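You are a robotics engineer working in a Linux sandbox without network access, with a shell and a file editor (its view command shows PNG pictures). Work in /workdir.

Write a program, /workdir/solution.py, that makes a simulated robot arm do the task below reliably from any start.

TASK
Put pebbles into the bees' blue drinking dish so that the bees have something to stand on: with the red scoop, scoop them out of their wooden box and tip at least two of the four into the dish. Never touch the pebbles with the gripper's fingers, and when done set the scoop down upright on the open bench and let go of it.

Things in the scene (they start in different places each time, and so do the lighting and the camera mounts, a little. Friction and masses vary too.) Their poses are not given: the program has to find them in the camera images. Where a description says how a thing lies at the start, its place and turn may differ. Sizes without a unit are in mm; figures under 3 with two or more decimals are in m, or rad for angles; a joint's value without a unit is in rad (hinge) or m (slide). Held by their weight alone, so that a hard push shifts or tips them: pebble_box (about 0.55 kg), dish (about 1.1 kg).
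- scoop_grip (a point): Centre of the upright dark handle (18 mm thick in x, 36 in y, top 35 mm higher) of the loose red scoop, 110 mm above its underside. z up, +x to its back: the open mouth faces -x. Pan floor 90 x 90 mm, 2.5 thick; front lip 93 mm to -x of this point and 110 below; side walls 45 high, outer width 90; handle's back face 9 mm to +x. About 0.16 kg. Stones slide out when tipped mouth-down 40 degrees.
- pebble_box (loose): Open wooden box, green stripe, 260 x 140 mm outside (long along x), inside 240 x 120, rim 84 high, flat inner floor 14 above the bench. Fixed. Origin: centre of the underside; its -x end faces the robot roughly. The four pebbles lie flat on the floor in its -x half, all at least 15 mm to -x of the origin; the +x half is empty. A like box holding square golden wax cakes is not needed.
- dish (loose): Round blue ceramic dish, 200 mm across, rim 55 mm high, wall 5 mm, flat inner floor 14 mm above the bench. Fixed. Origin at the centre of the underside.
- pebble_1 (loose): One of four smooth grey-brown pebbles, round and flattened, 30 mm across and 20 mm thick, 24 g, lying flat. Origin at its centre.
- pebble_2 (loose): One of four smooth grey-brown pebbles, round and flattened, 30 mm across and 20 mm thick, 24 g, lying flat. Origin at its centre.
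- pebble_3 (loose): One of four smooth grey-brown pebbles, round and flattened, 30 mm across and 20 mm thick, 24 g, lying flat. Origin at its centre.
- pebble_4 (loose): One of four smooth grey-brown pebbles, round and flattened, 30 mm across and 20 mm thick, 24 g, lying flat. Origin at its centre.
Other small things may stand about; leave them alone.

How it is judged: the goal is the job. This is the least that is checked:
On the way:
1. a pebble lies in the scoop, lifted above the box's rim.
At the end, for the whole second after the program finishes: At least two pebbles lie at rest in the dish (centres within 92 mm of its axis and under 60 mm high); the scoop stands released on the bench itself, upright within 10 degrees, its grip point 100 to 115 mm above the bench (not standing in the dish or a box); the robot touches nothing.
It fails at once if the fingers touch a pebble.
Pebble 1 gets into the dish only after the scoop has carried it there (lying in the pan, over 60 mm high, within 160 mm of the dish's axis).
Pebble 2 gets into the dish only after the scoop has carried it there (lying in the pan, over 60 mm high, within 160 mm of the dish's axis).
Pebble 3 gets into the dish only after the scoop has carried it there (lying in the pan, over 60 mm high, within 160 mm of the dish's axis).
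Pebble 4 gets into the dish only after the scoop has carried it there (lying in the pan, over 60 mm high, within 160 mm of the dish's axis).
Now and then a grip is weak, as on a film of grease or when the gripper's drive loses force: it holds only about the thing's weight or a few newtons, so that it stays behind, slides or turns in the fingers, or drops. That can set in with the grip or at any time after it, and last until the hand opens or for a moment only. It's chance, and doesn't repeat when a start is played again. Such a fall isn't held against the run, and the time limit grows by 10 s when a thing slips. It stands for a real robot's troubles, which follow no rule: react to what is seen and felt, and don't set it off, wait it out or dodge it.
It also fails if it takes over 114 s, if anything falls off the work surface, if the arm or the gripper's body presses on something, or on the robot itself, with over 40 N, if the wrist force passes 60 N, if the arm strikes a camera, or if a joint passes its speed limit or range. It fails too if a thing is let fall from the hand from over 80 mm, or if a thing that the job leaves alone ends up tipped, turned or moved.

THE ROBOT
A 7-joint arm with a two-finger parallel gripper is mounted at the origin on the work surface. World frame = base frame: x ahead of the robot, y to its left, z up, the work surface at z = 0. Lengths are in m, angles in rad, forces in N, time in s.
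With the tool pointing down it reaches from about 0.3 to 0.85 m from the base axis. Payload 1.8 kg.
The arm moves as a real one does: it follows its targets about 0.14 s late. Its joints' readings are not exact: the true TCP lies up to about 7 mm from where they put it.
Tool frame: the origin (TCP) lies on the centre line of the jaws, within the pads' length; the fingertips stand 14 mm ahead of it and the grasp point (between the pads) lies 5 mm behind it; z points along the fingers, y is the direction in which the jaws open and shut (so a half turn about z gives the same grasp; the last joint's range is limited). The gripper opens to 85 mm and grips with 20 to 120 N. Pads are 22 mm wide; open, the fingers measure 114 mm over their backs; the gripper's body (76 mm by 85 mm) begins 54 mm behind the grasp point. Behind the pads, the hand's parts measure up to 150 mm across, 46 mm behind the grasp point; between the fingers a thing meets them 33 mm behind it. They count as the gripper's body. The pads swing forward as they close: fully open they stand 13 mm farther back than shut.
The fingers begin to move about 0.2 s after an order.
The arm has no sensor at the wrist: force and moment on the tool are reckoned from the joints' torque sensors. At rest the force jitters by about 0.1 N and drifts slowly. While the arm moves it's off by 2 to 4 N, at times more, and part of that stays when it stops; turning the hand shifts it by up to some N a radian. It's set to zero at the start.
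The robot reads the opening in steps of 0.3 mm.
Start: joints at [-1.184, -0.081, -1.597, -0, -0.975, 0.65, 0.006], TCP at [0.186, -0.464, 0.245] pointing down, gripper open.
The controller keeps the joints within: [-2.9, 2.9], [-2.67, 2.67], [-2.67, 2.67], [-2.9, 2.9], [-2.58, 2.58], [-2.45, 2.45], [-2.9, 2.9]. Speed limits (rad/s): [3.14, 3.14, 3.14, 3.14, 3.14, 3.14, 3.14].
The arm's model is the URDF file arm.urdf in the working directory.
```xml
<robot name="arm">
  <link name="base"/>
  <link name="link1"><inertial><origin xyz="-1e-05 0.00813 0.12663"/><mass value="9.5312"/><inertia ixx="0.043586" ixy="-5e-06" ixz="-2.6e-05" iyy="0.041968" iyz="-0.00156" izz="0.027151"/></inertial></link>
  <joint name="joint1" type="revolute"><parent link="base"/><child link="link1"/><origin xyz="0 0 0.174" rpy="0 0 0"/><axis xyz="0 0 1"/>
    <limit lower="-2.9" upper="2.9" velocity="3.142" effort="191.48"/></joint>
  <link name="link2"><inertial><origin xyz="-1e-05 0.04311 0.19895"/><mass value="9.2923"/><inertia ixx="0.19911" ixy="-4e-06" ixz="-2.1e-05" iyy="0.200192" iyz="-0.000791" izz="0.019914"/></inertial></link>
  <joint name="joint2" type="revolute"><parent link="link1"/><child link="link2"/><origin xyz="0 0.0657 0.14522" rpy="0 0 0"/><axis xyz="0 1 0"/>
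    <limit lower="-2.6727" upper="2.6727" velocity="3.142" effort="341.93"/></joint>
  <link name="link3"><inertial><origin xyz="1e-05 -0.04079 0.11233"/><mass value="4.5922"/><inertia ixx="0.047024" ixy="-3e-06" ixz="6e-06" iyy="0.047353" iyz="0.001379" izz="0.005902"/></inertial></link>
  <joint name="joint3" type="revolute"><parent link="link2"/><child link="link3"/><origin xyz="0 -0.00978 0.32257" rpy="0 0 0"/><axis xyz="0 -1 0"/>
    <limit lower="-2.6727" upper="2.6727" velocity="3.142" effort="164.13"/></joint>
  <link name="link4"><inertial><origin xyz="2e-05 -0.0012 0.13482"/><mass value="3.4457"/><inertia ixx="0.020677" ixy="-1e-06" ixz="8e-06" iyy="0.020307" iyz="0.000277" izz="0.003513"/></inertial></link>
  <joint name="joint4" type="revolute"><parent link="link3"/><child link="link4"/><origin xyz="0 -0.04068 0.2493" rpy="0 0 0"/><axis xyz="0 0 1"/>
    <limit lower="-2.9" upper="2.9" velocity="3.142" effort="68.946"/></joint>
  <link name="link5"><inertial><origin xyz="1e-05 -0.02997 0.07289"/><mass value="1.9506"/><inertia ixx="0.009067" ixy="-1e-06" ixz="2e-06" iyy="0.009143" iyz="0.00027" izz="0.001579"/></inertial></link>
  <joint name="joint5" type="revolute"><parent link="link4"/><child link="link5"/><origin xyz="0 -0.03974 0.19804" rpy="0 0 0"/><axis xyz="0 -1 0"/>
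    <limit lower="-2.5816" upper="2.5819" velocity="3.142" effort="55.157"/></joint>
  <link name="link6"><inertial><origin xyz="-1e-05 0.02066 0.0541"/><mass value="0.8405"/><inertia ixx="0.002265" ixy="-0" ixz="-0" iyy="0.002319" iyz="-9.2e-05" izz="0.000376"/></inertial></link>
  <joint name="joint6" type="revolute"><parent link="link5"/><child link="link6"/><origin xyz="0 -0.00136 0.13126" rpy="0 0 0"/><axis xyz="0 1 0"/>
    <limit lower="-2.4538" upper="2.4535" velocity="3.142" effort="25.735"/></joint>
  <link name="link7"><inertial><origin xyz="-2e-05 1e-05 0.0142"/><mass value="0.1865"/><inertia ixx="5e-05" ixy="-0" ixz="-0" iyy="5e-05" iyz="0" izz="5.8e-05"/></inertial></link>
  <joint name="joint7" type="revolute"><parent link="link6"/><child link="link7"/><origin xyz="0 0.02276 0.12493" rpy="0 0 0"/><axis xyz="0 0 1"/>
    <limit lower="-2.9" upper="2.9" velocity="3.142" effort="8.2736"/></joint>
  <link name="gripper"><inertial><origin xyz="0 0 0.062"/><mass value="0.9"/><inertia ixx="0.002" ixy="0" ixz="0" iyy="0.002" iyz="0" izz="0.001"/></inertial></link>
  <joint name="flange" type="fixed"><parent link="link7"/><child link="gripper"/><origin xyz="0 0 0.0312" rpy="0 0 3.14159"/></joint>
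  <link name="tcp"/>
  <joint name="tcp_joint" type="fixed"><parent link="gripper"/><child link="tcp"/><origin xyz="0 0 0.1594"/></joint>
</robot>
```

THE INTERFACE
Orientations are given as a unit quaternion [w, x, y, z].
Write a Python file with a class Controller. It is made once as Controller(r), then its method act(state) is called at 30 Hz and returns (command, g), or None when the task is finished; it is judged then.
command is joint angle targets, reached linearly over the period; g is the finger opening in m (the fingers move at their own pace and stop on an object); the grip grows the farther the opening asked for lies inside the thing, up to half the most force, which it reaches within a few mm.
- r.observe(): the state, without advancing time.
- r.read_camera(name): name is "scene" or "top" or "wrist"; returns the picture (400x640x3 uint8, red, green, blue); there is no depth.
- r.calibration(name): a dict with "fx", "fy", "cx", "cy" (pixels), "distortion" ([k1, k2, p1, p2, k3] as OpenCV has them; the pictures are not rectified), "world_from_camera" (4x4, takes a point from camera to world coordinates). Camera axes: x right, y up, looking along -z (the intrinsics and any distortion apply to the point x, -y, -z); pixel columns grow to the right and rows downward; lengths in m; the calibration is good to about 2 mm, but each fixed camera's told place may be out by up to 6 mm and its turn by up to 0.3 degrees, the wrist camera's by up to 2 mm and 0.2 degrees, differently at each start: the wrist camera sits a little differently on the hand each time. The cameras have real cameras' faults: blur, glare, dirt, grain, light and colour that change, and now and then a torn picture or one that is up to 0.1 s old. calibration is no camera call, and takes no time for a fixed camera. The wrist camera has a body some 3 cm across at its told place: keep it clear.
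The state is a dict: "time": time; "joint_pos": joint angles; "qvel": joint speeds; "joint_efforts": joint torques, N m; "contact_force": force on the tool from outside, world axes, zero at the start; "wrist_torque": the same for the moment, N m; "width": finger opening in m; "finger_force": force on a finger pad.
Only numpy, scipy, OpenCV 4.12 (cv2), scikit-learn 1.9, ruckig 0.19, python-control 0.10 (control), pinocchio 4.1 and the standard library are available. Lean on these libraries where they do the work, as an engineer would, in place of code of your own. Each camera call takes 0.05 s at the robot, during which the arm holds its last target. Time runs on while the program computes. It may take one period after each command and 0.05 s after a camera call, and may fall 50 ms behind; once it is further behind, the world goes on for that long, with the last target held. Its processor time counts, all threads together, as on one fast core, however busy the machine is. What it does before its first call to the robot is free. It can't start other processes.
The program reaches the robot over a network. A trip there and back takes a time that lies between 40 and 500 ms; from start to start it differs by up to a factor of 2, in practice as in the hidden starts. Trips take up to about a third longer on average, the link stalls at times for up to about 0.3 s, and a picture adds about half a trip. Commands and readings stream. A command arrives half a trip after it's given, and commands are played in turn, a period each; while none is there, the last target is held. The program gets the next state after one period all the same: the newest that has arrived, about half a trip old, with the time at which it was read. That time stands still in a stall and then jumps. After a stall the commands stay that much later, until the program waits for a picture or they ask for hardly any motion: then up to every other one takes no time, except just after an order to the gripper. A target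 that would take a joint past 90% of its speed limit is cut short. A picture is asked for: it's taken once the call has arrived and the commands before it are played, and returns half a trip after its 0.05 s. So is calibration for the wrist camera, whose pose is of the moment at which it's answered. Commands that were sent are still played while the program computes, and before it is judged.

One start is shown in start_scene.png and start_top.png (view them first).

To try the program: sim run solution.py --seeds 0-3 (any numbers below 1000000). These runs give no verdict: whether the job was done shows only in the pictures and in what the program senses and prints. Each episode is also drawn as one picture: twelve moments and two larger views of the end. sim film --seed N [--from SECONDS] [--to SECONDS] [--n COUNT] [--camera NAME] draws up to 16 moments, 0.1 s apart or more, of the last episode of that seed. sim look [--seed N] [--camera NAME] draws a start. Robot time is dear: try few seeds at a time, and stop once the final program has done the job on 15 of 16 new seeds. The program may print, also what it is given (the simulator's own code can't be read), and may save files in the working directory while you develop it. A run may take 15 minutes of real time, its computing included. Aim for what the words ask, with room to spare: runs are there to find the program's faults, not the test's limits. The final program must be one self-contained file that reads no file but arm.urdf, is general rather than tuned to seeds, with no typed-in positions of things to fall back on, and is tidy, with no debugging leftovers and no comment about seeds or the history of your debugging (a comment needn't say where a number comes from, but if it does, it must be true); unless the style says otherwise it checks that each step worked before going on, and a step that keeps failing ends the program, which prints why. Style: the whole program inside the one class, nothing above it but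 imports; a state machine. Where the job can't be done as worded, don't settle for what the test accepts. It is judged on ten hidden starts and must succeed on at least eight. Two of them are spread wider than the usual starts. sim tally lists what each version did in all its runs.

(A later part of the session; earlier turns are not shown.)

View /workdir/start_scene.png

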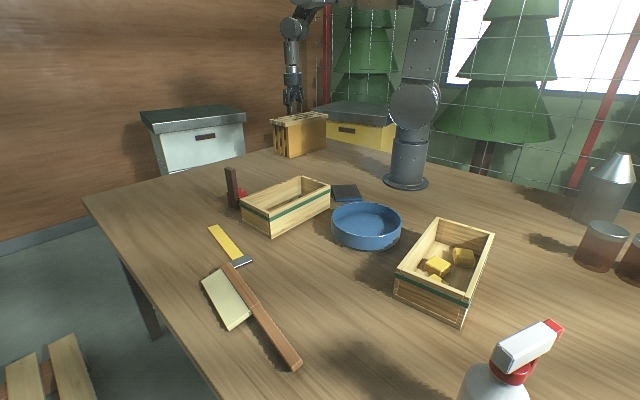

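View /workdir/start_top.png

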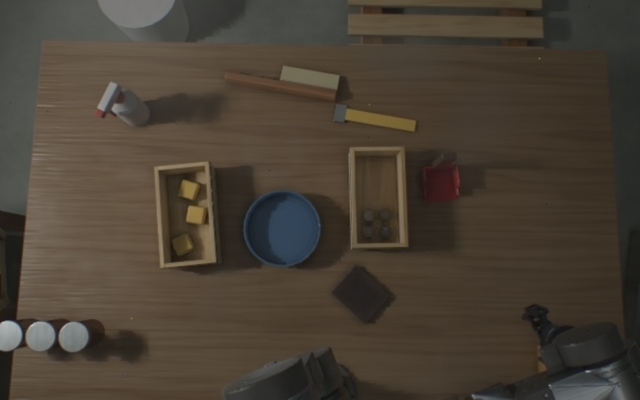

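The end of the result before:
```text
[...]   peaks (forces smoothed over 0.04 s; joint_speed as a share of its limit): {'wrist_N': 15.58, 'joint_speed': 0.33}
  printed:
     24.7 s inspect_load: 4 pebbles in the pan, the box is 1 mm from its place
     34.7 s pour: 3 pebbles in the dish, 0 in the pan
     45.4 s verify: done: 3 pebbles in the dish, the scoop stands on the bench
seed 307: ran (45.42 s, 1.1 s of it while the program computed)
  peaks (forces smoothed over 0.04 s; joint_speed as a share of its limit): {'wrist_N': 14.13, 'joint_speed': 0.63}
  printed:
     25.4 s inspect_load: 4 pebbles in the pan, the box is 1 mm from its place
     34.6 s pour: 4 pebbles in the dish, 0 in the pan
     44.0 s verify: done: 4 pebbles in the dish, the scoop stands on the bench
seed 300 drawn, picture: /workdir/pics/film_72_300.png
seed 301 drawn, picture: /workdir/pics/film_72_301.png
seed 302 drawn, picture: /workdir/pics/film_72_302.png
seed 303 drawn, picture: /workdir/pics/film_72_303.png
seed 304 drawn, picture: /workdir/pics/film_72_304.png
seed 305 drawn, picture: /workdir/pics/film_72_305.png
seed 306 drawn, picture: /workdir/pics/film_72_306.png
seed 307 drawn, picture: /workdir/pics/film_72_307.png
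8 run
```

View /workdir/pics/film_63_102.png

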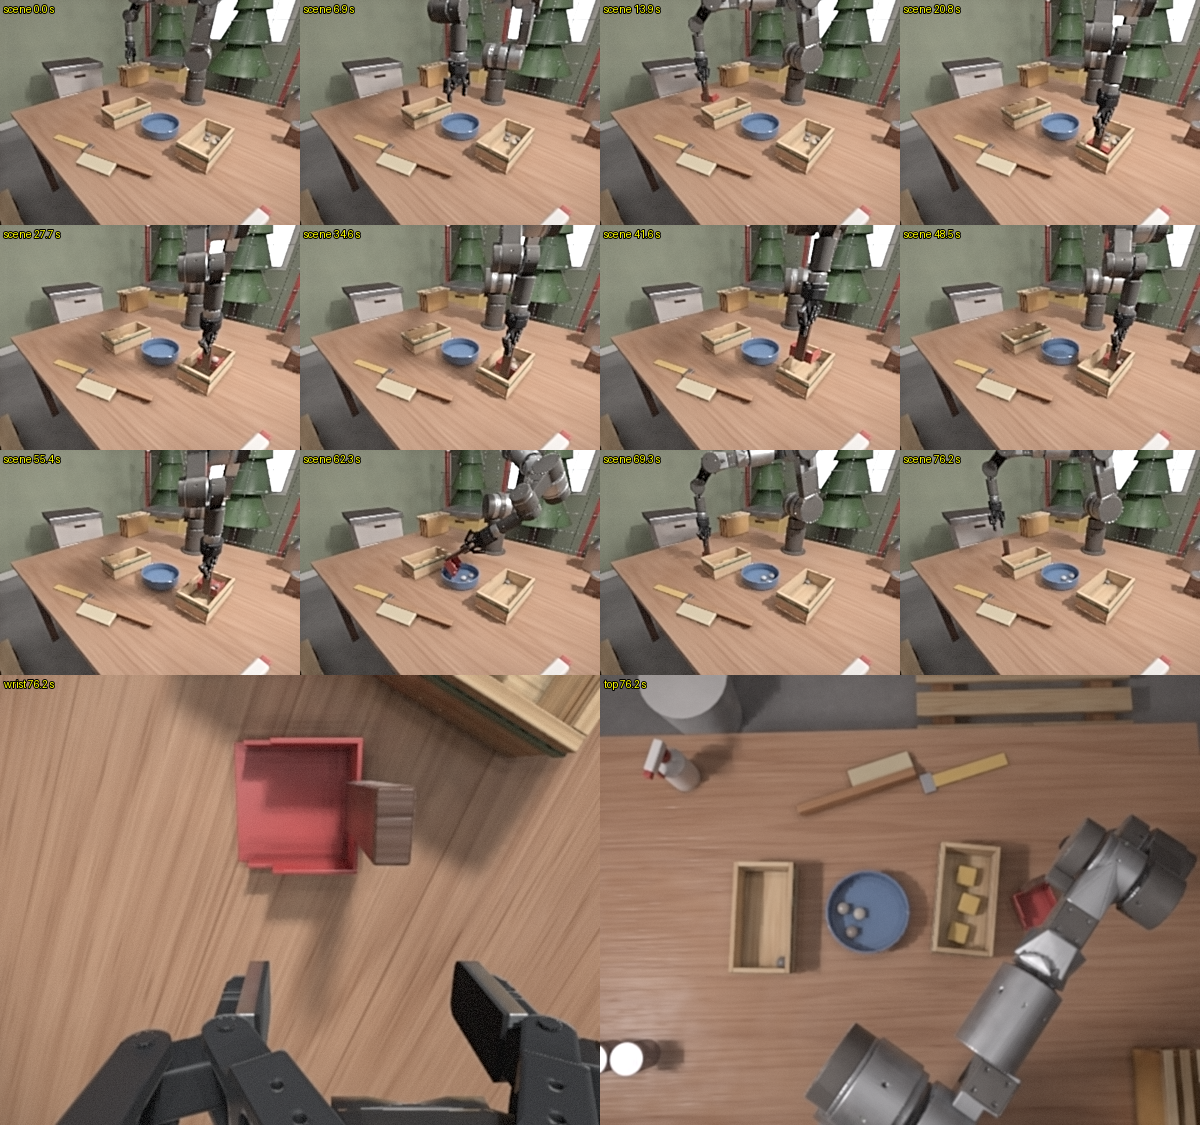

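```bash
cd /workdir && cat > dev/ends.py <<'E'
import sys,glob,cv2,numpy as np
t=[]
for s in range(int(sys.argv[1]),int(sys.argv[2])+1):
    f=sorted(glob.glob(f'pics/film_*_{s}.png'),key=lambda f:int(f.split('_')[1]))[-1]; im=cv2.imread(f)[675:]
    im=np.hstack([cv2.resize(im[:,:600],(400,300)),im[120:420,600:]]); cv2.putText(im,str(s),(5,40),0,1,(0,255,255),2); t.append(im)
cv2.imwrite('m.png',np.vstack([np.hstack(t[i:i+2]) for i in range(0,len(t),2)]))
E
python dev/ends.py 300 307; sim tally | tail -2
```

View /workdir/m.png

```text
version 23, dev/logged.py: 2 runs, on seeds 102,212; peak wrist force 16 N, highest fall 28 mm, largest shift of a thing to be left alone 3 mm
version 24, solution.py as it stands: 8 runs, on seeds 300-307; peak wrist force 16 N, highest fall 26 mm, largest shift of a thing to be left alone 4 mm
```

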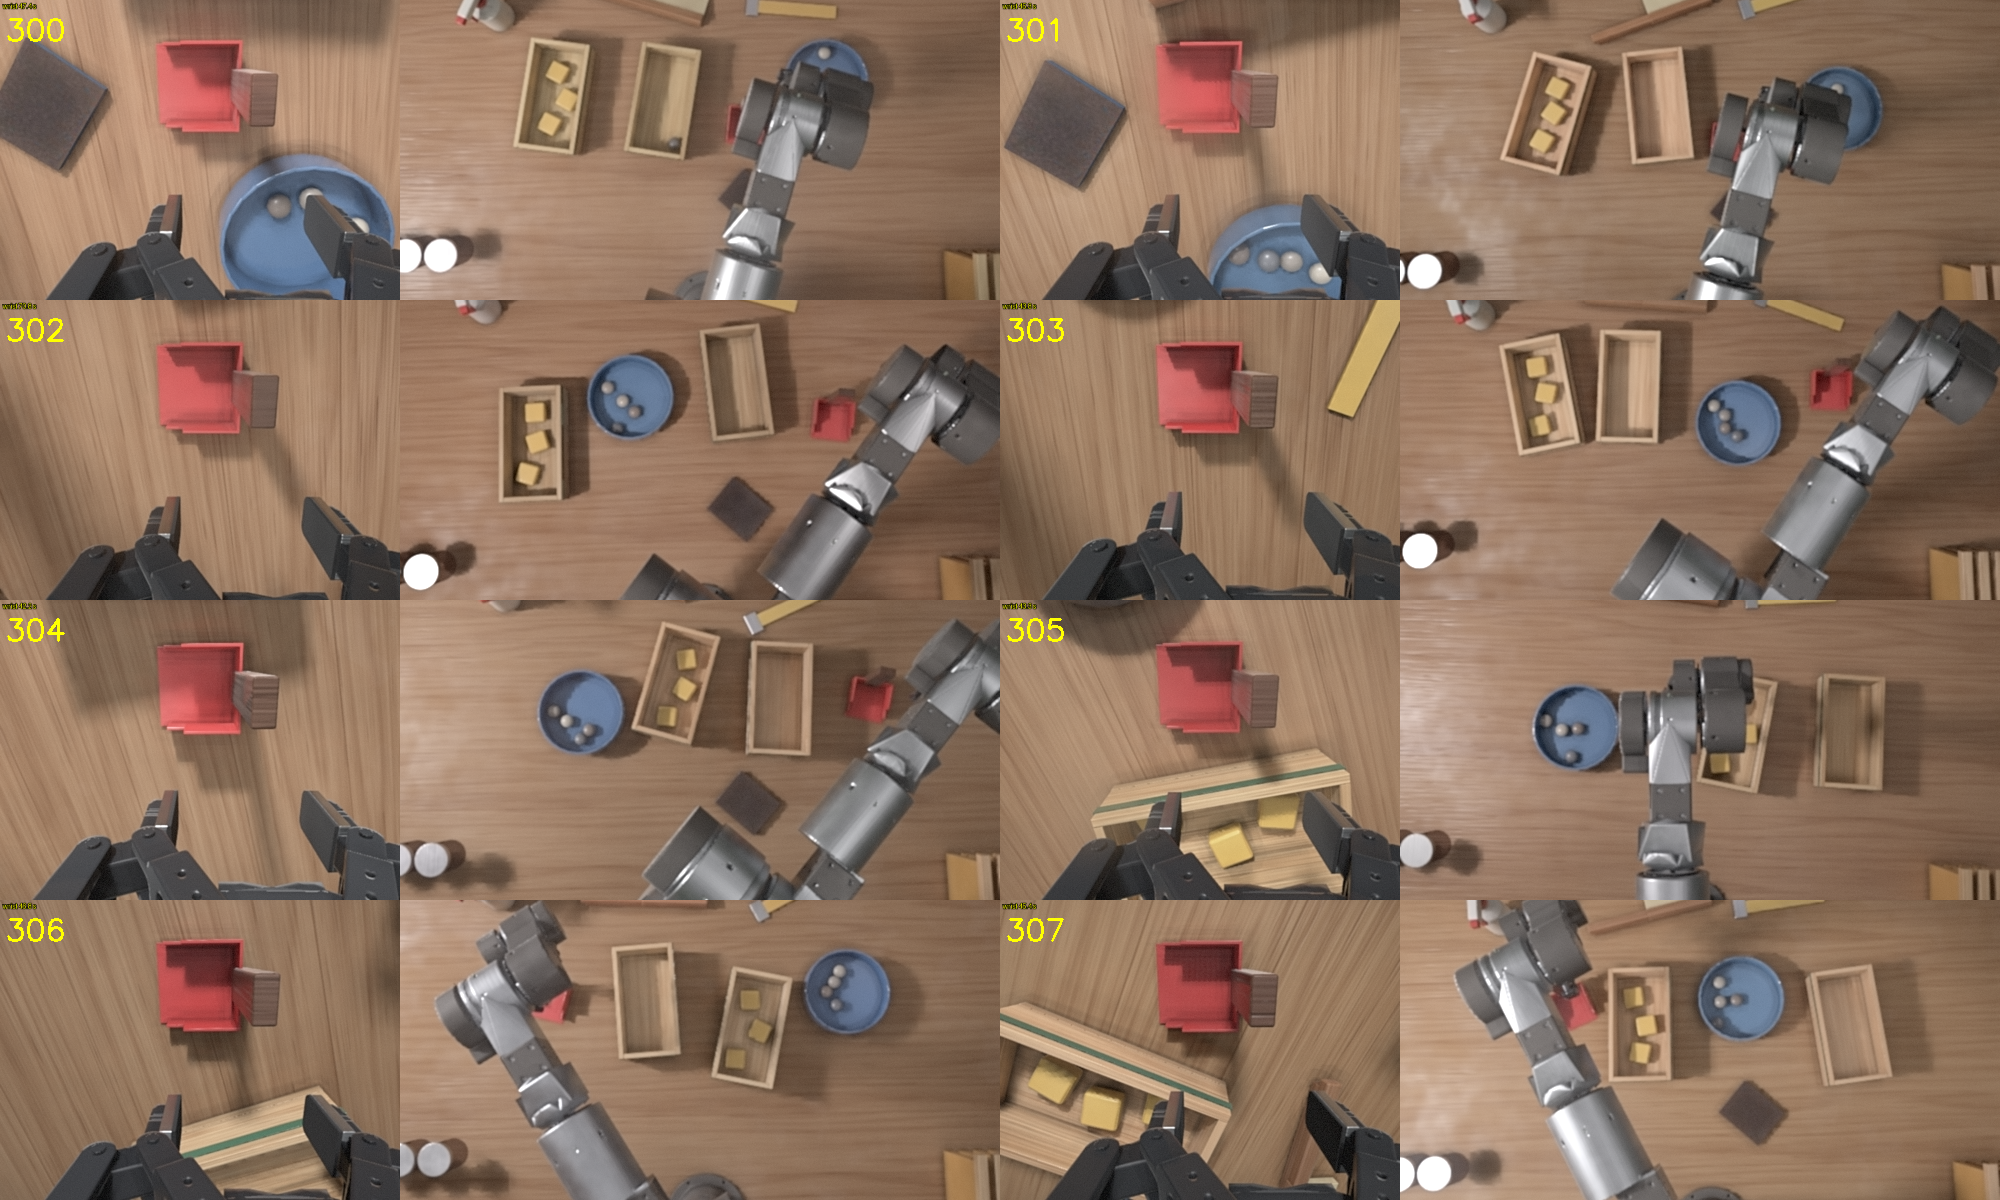

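```bash
cd /workdir && sim run solution.py --seeds 308-315 | grep -v drawn; python dev/ends.py 308 315; sim tally | tail -2
```

View /workdir/m.png

```text
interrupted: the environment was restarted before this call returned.
```

```text
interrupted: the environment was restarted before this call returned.
```

Call bash:
```json
{"restart": true}
```

```bash
cd /workdir; ls -l solution.py; timeout 30 sim tally | tail -4; ls -lt pics | head -12; pgrep -af "sim run"; python -c "import ast;ast.parse(open('solution.py').read());print('ok')"; awk 'length>120' solution.py; grep -niE "seed|debug|pickle|open\(|print\(" solution.py
```

```text
-rw-r--r-- 1 agent agent 50661 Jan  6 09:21 solution.py
version 21, dev/l_211.py: 1 runs, on seeds 211; peak wrist force 14 N, highest fall 27 mm, largest shift of a thing to be left alone 4 mm
version 22, dev/l_102.py: 1 runs, on seeds 102; peak wrist force 14 N, highest fall 19 mm, largest shift of a thing to be left alone 3 mm
version 23, dev/logged.py: 2 runs, on seeds 102,212; peak wrist force 16 N, highest fall 28 mm, largest shift of a thing to be left alone 3 mm
version 24, solution.py as it stands: 16 runs, on seeds 300-315; peak wrist force 16 N, highest fall 28 mm, largest shift of a thing to be left alone 4 mm
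total 138064
-rw-r--r-- 1 agent agent 1935308 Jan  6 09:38 film_72_307.png
-rw-r--r-- 1 agent agent 1903925 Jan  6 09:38 film_72_306.png
-rw-r--r-- 1 agent agent 1844770 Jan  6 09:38 film_72_305.png
-rw-r--r-- 1 agent agent 1857478 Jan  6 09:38 film_72_304.png
-rw-r--r-- 1 agent agent 1865678 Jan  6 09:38 film_72_303.png
-rw-r--r-- 1 agent agent 1923057 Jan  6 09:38 film_72_302.png
-rw-r--r-- 1 agent agent 1862113 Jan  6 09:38 film_72_301.png
-rw-r--r-- 1 agent agent 1911920 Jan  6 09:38 film_72_300.png
-rw-r--r-- 1 agent agent 1837341 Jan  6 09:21 film_64_212.png
-rw-r--r-- 1 agent agent 1883368 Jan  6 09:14 film_63_102.png
-rw-r--r-- 1 agent agent 1119185 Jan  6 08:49 part_5_102.png
ok
97:        print(f"{self.sensed['time']:5.1f} s {self.state}: {text}")
577:        seed = self.posture.copy()
578:        seed[0] = np.arctan2(T[1, 3], T[0, 3])
580:        seed[6] = self.wrap(seed[0] - self.heading(upright))
581:        return self.ik(T, seed)
```

```bash
cd /workdir && for d in $(ls -dt /tmp/bash_jobs.*/* 2>/dev/null | head -6); do echo "== $d"; grep -l "seed 3[01]" $d/stdout 2>/dev/null && cat $d/stdout | head -70; done; grep -rl "seed 308" /tmp/bash_jobs.* 2>/dev/null; time timeout 75 sim film --seed 308 --from 200 --n 1 --camera top
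```

```text
== /tmp/bash_jobs.1000/19dc96d695a0
== /tmp/bash_jobs.1000/0a7d3d16ce3d
picture: /workdir/pics/part_6_308.png

real	0m2.529s
user	0m0.065s
sys	0m0.051s
```

```bash
cd /workdir && for s in 308 309 310 311 312 313 314 315; do for c in top wrist; do f=$(timeout 20 sim film --seed $s --from 200 --n 1 --camera $c | awk '/picture/{print $2}'); cp $f dev/end_${s}_$c.png; done; done; python - <<'E'
import cv2,numpy as np
t=[]
for s in range(308,316):
    a,b=(cv2.imread(f'dev/end_{s}_{c}.png') for c in('wrist','top')); print(a.shape)
    im=np.hstack([cv2.resize(a,(480,360)),cv2.resize(b,(560,420))[60:]]); cv2.putText(im,str(s),(5,70),0,1,(0,255,255),2); t.append(im)
cv2.imwrite('m.png',np.vstack([np.hstack(t[i:i+2]) for i in range(0,8,2)]))
E
```

View /workdir/m.png

```text
(450, 1200, 3)
(450, 1200, 3)
(450, 1200, 3)
(450, 1200, 3)
(450, 1200, 3)
(450, 1200, 3)
(450, 1200, 3)
(450, 1200, 3)
```

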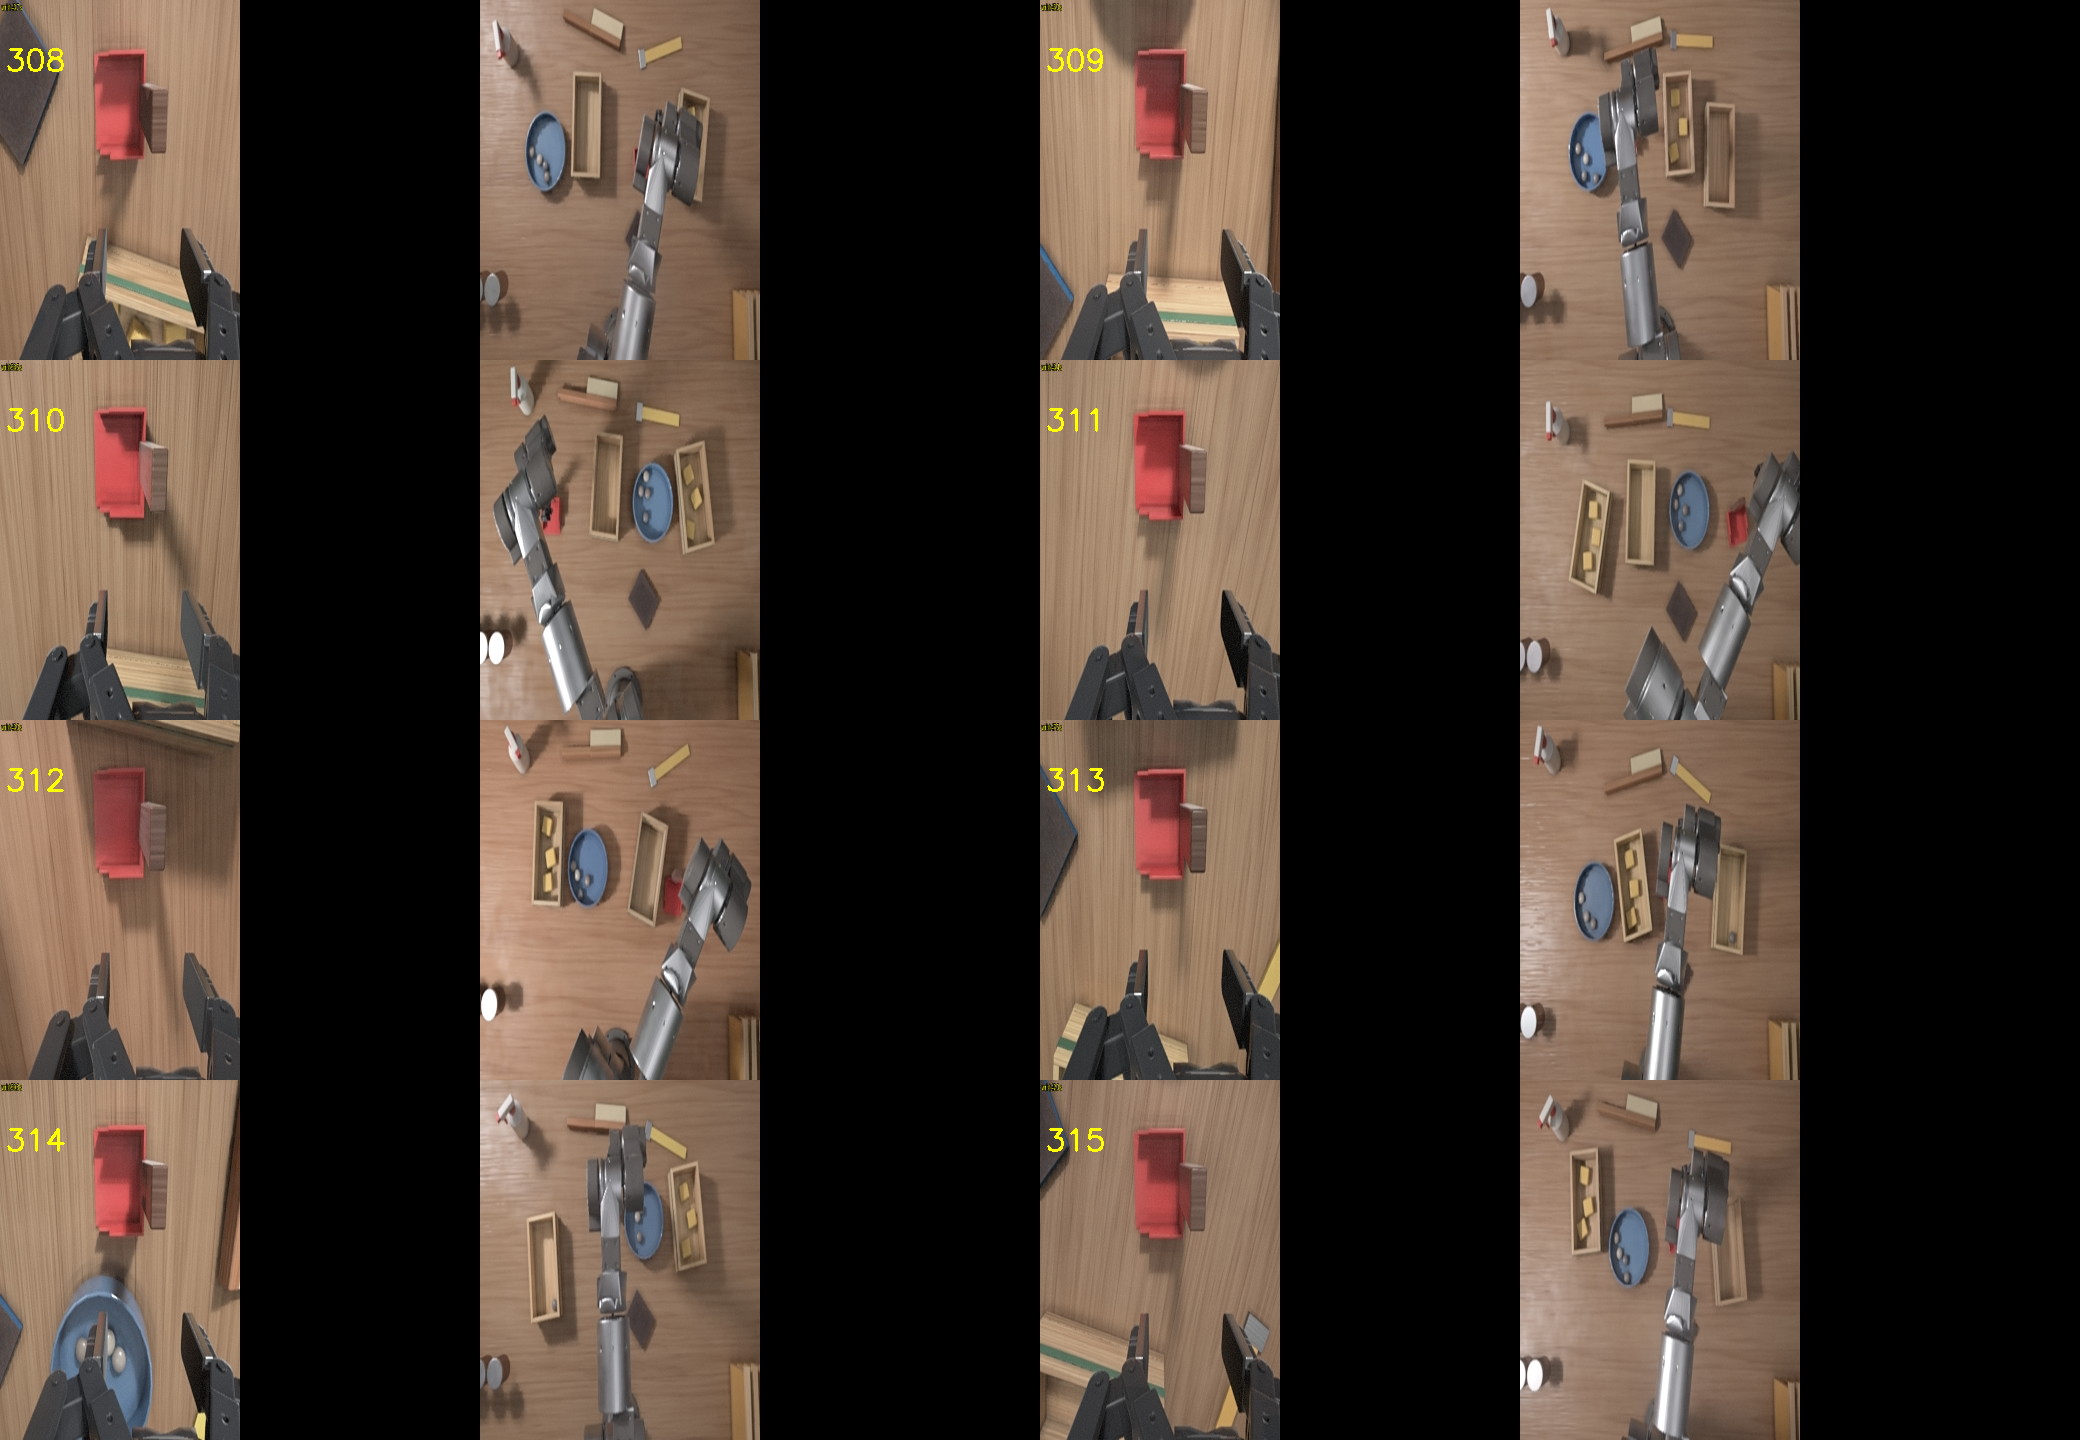

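```bash
cd /workdir && python - <<'E'
import cv2,numpy as np,subprocess
rows=[]
for s in range(308,316):
    f=subprocess.run(f'timeout 20 sim film --seed {s} --from 10 --n 16 --camera wrist',shell=True,capture_output=True,text=True).stdout.split()[-1]
    im=cv2.imread(f); im=cv2.resize(im,(1000,750),interpolation=cv2.INTER_AREA)
    im[-40:,-240:]=cv2.resize(cv2.imread(f'dev/end_{s}_top.png')[:20,:120],(240,40)); cv2.putText(im,str(s),(5,60),0,1.2,(0,255,255),3); rows.append(im)
for n,r in (('m.png',rows[:4]),('m2.png',rows[4:])): cv2.imwrite(n,np.vstack([np.hstack(r[:2]),np.hstack(r[2:])]))
E
timeout 20 sim tally | tail -1
```

View /workdir/m.png

View /workdir/m2.png

```text
version 24, solution.py as it stands: 16 runs, on seeds 300-315; peak wrist force 16 N, highest fall 28 mm, largest shift of a thing to be left alone 4 mm
```

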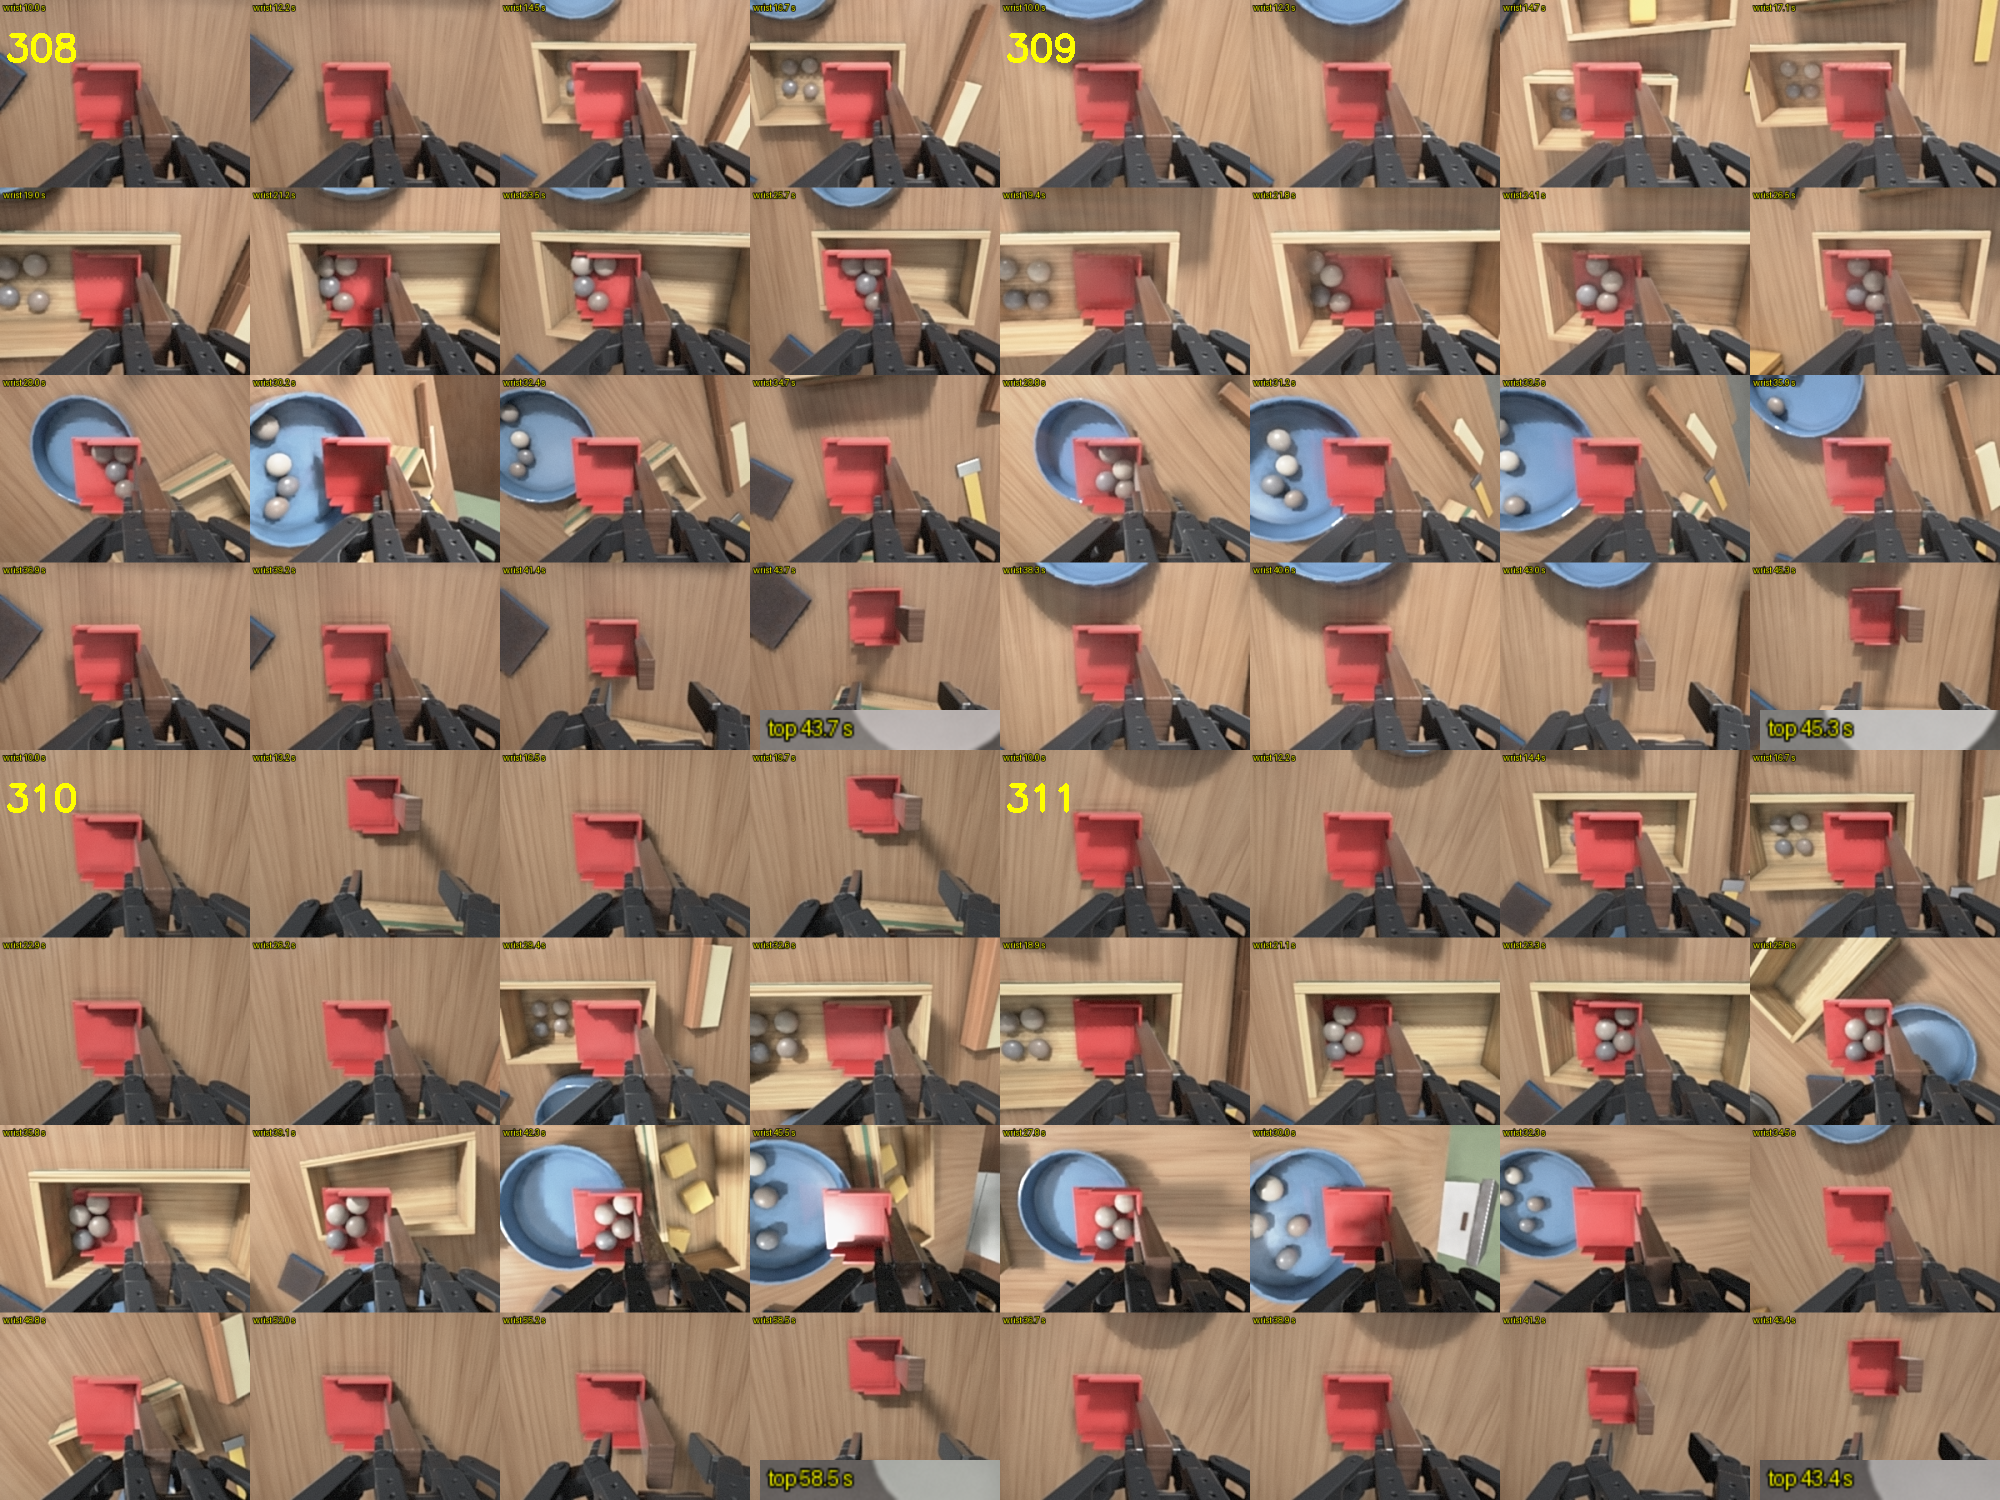

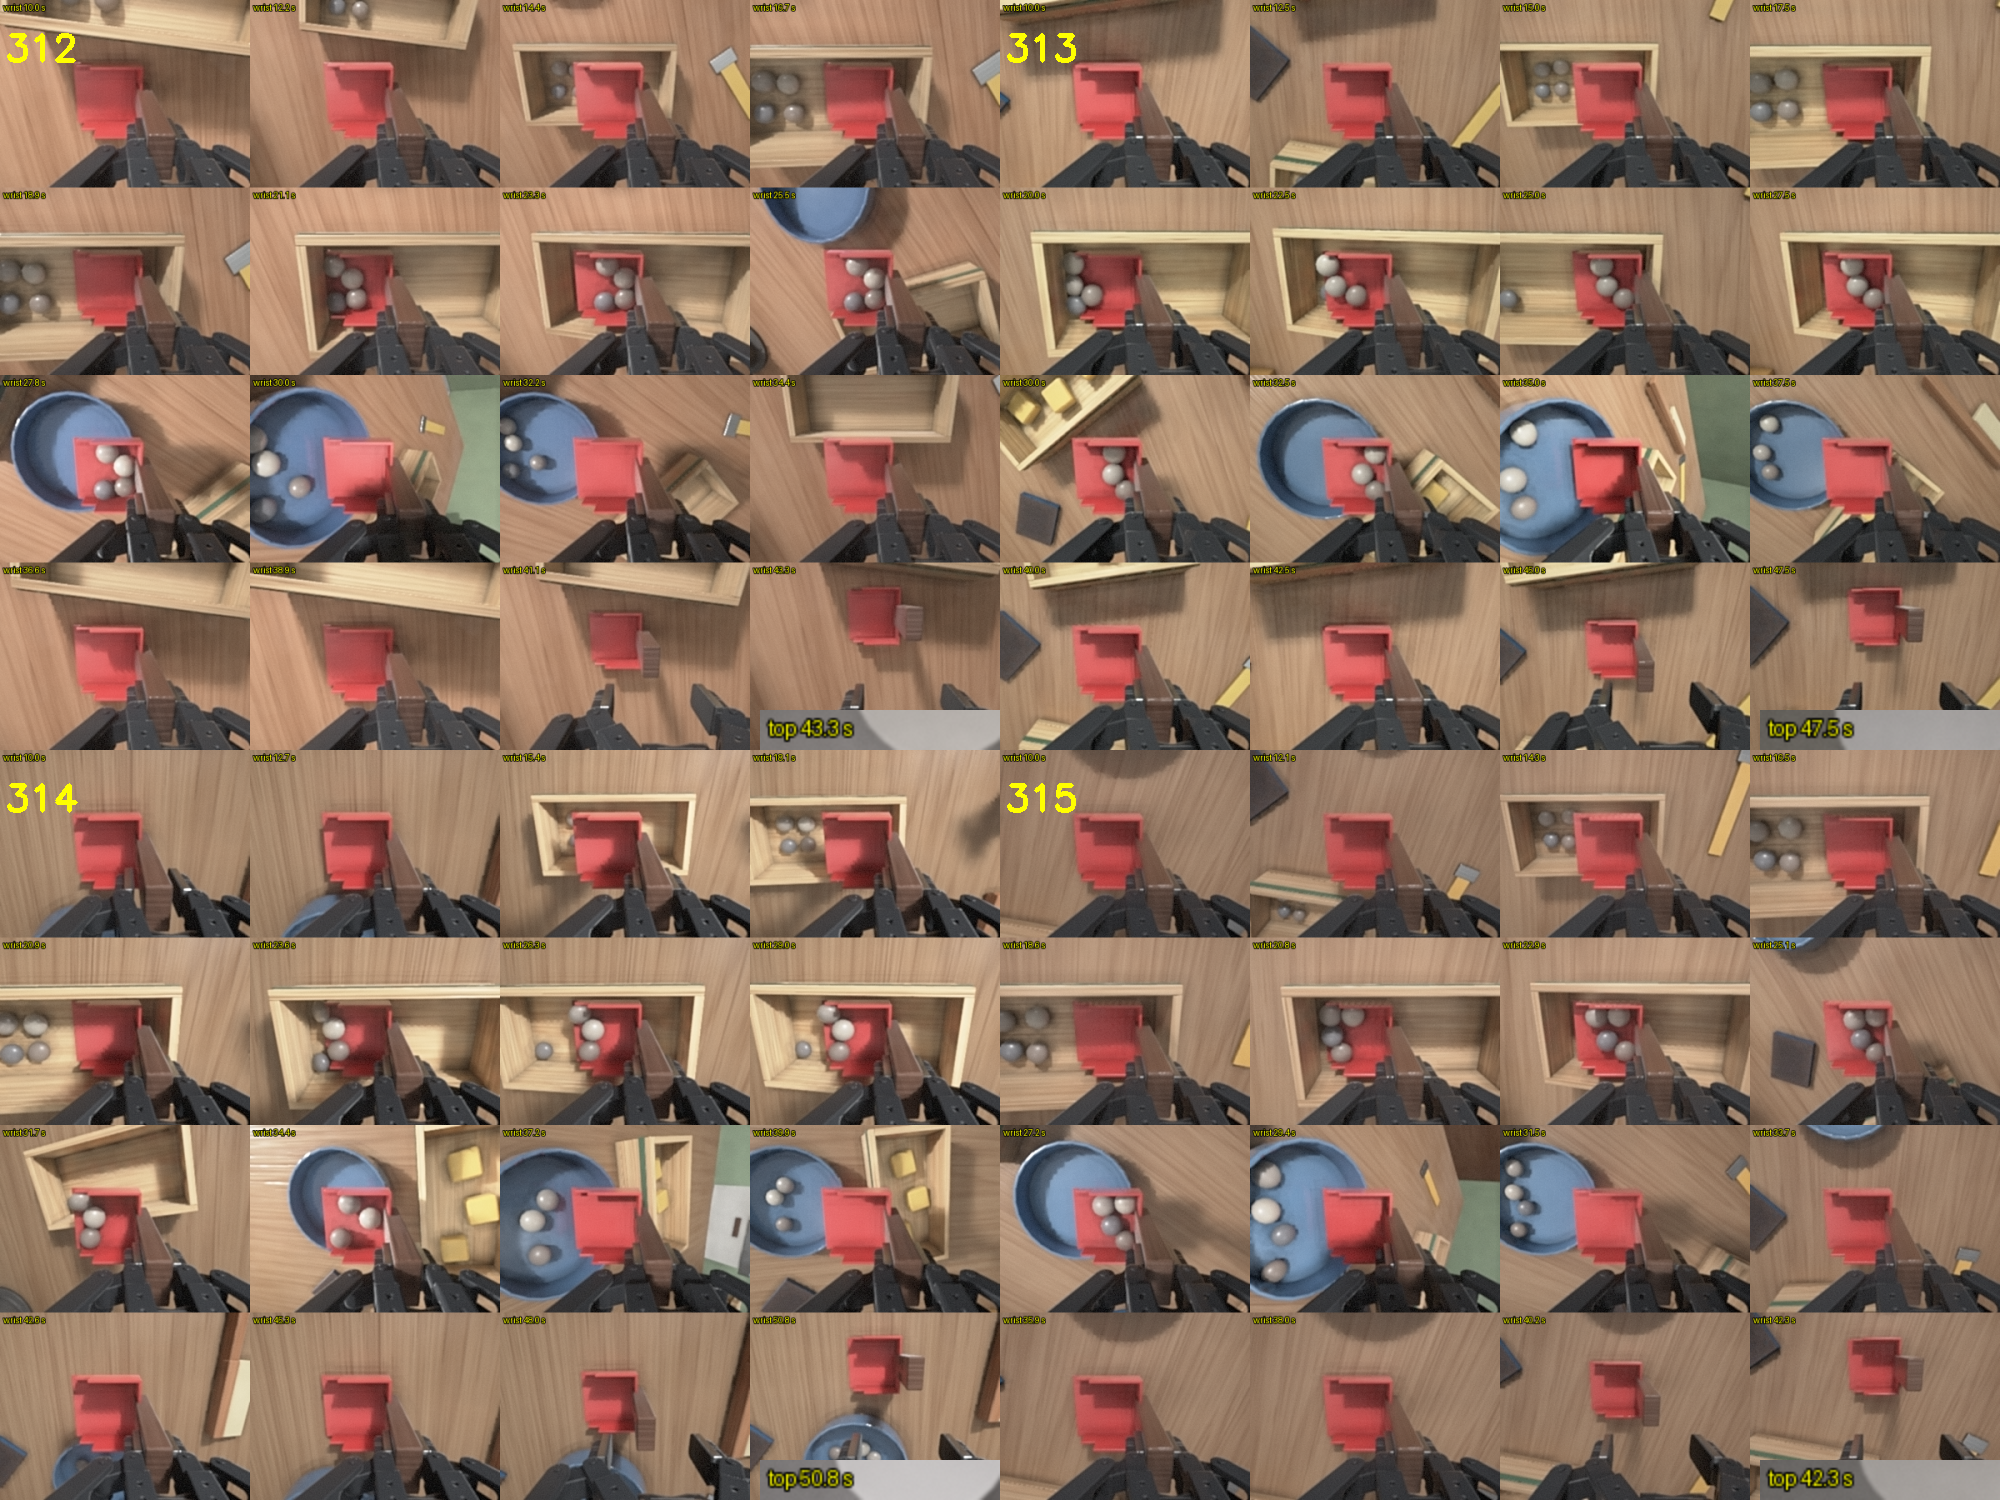

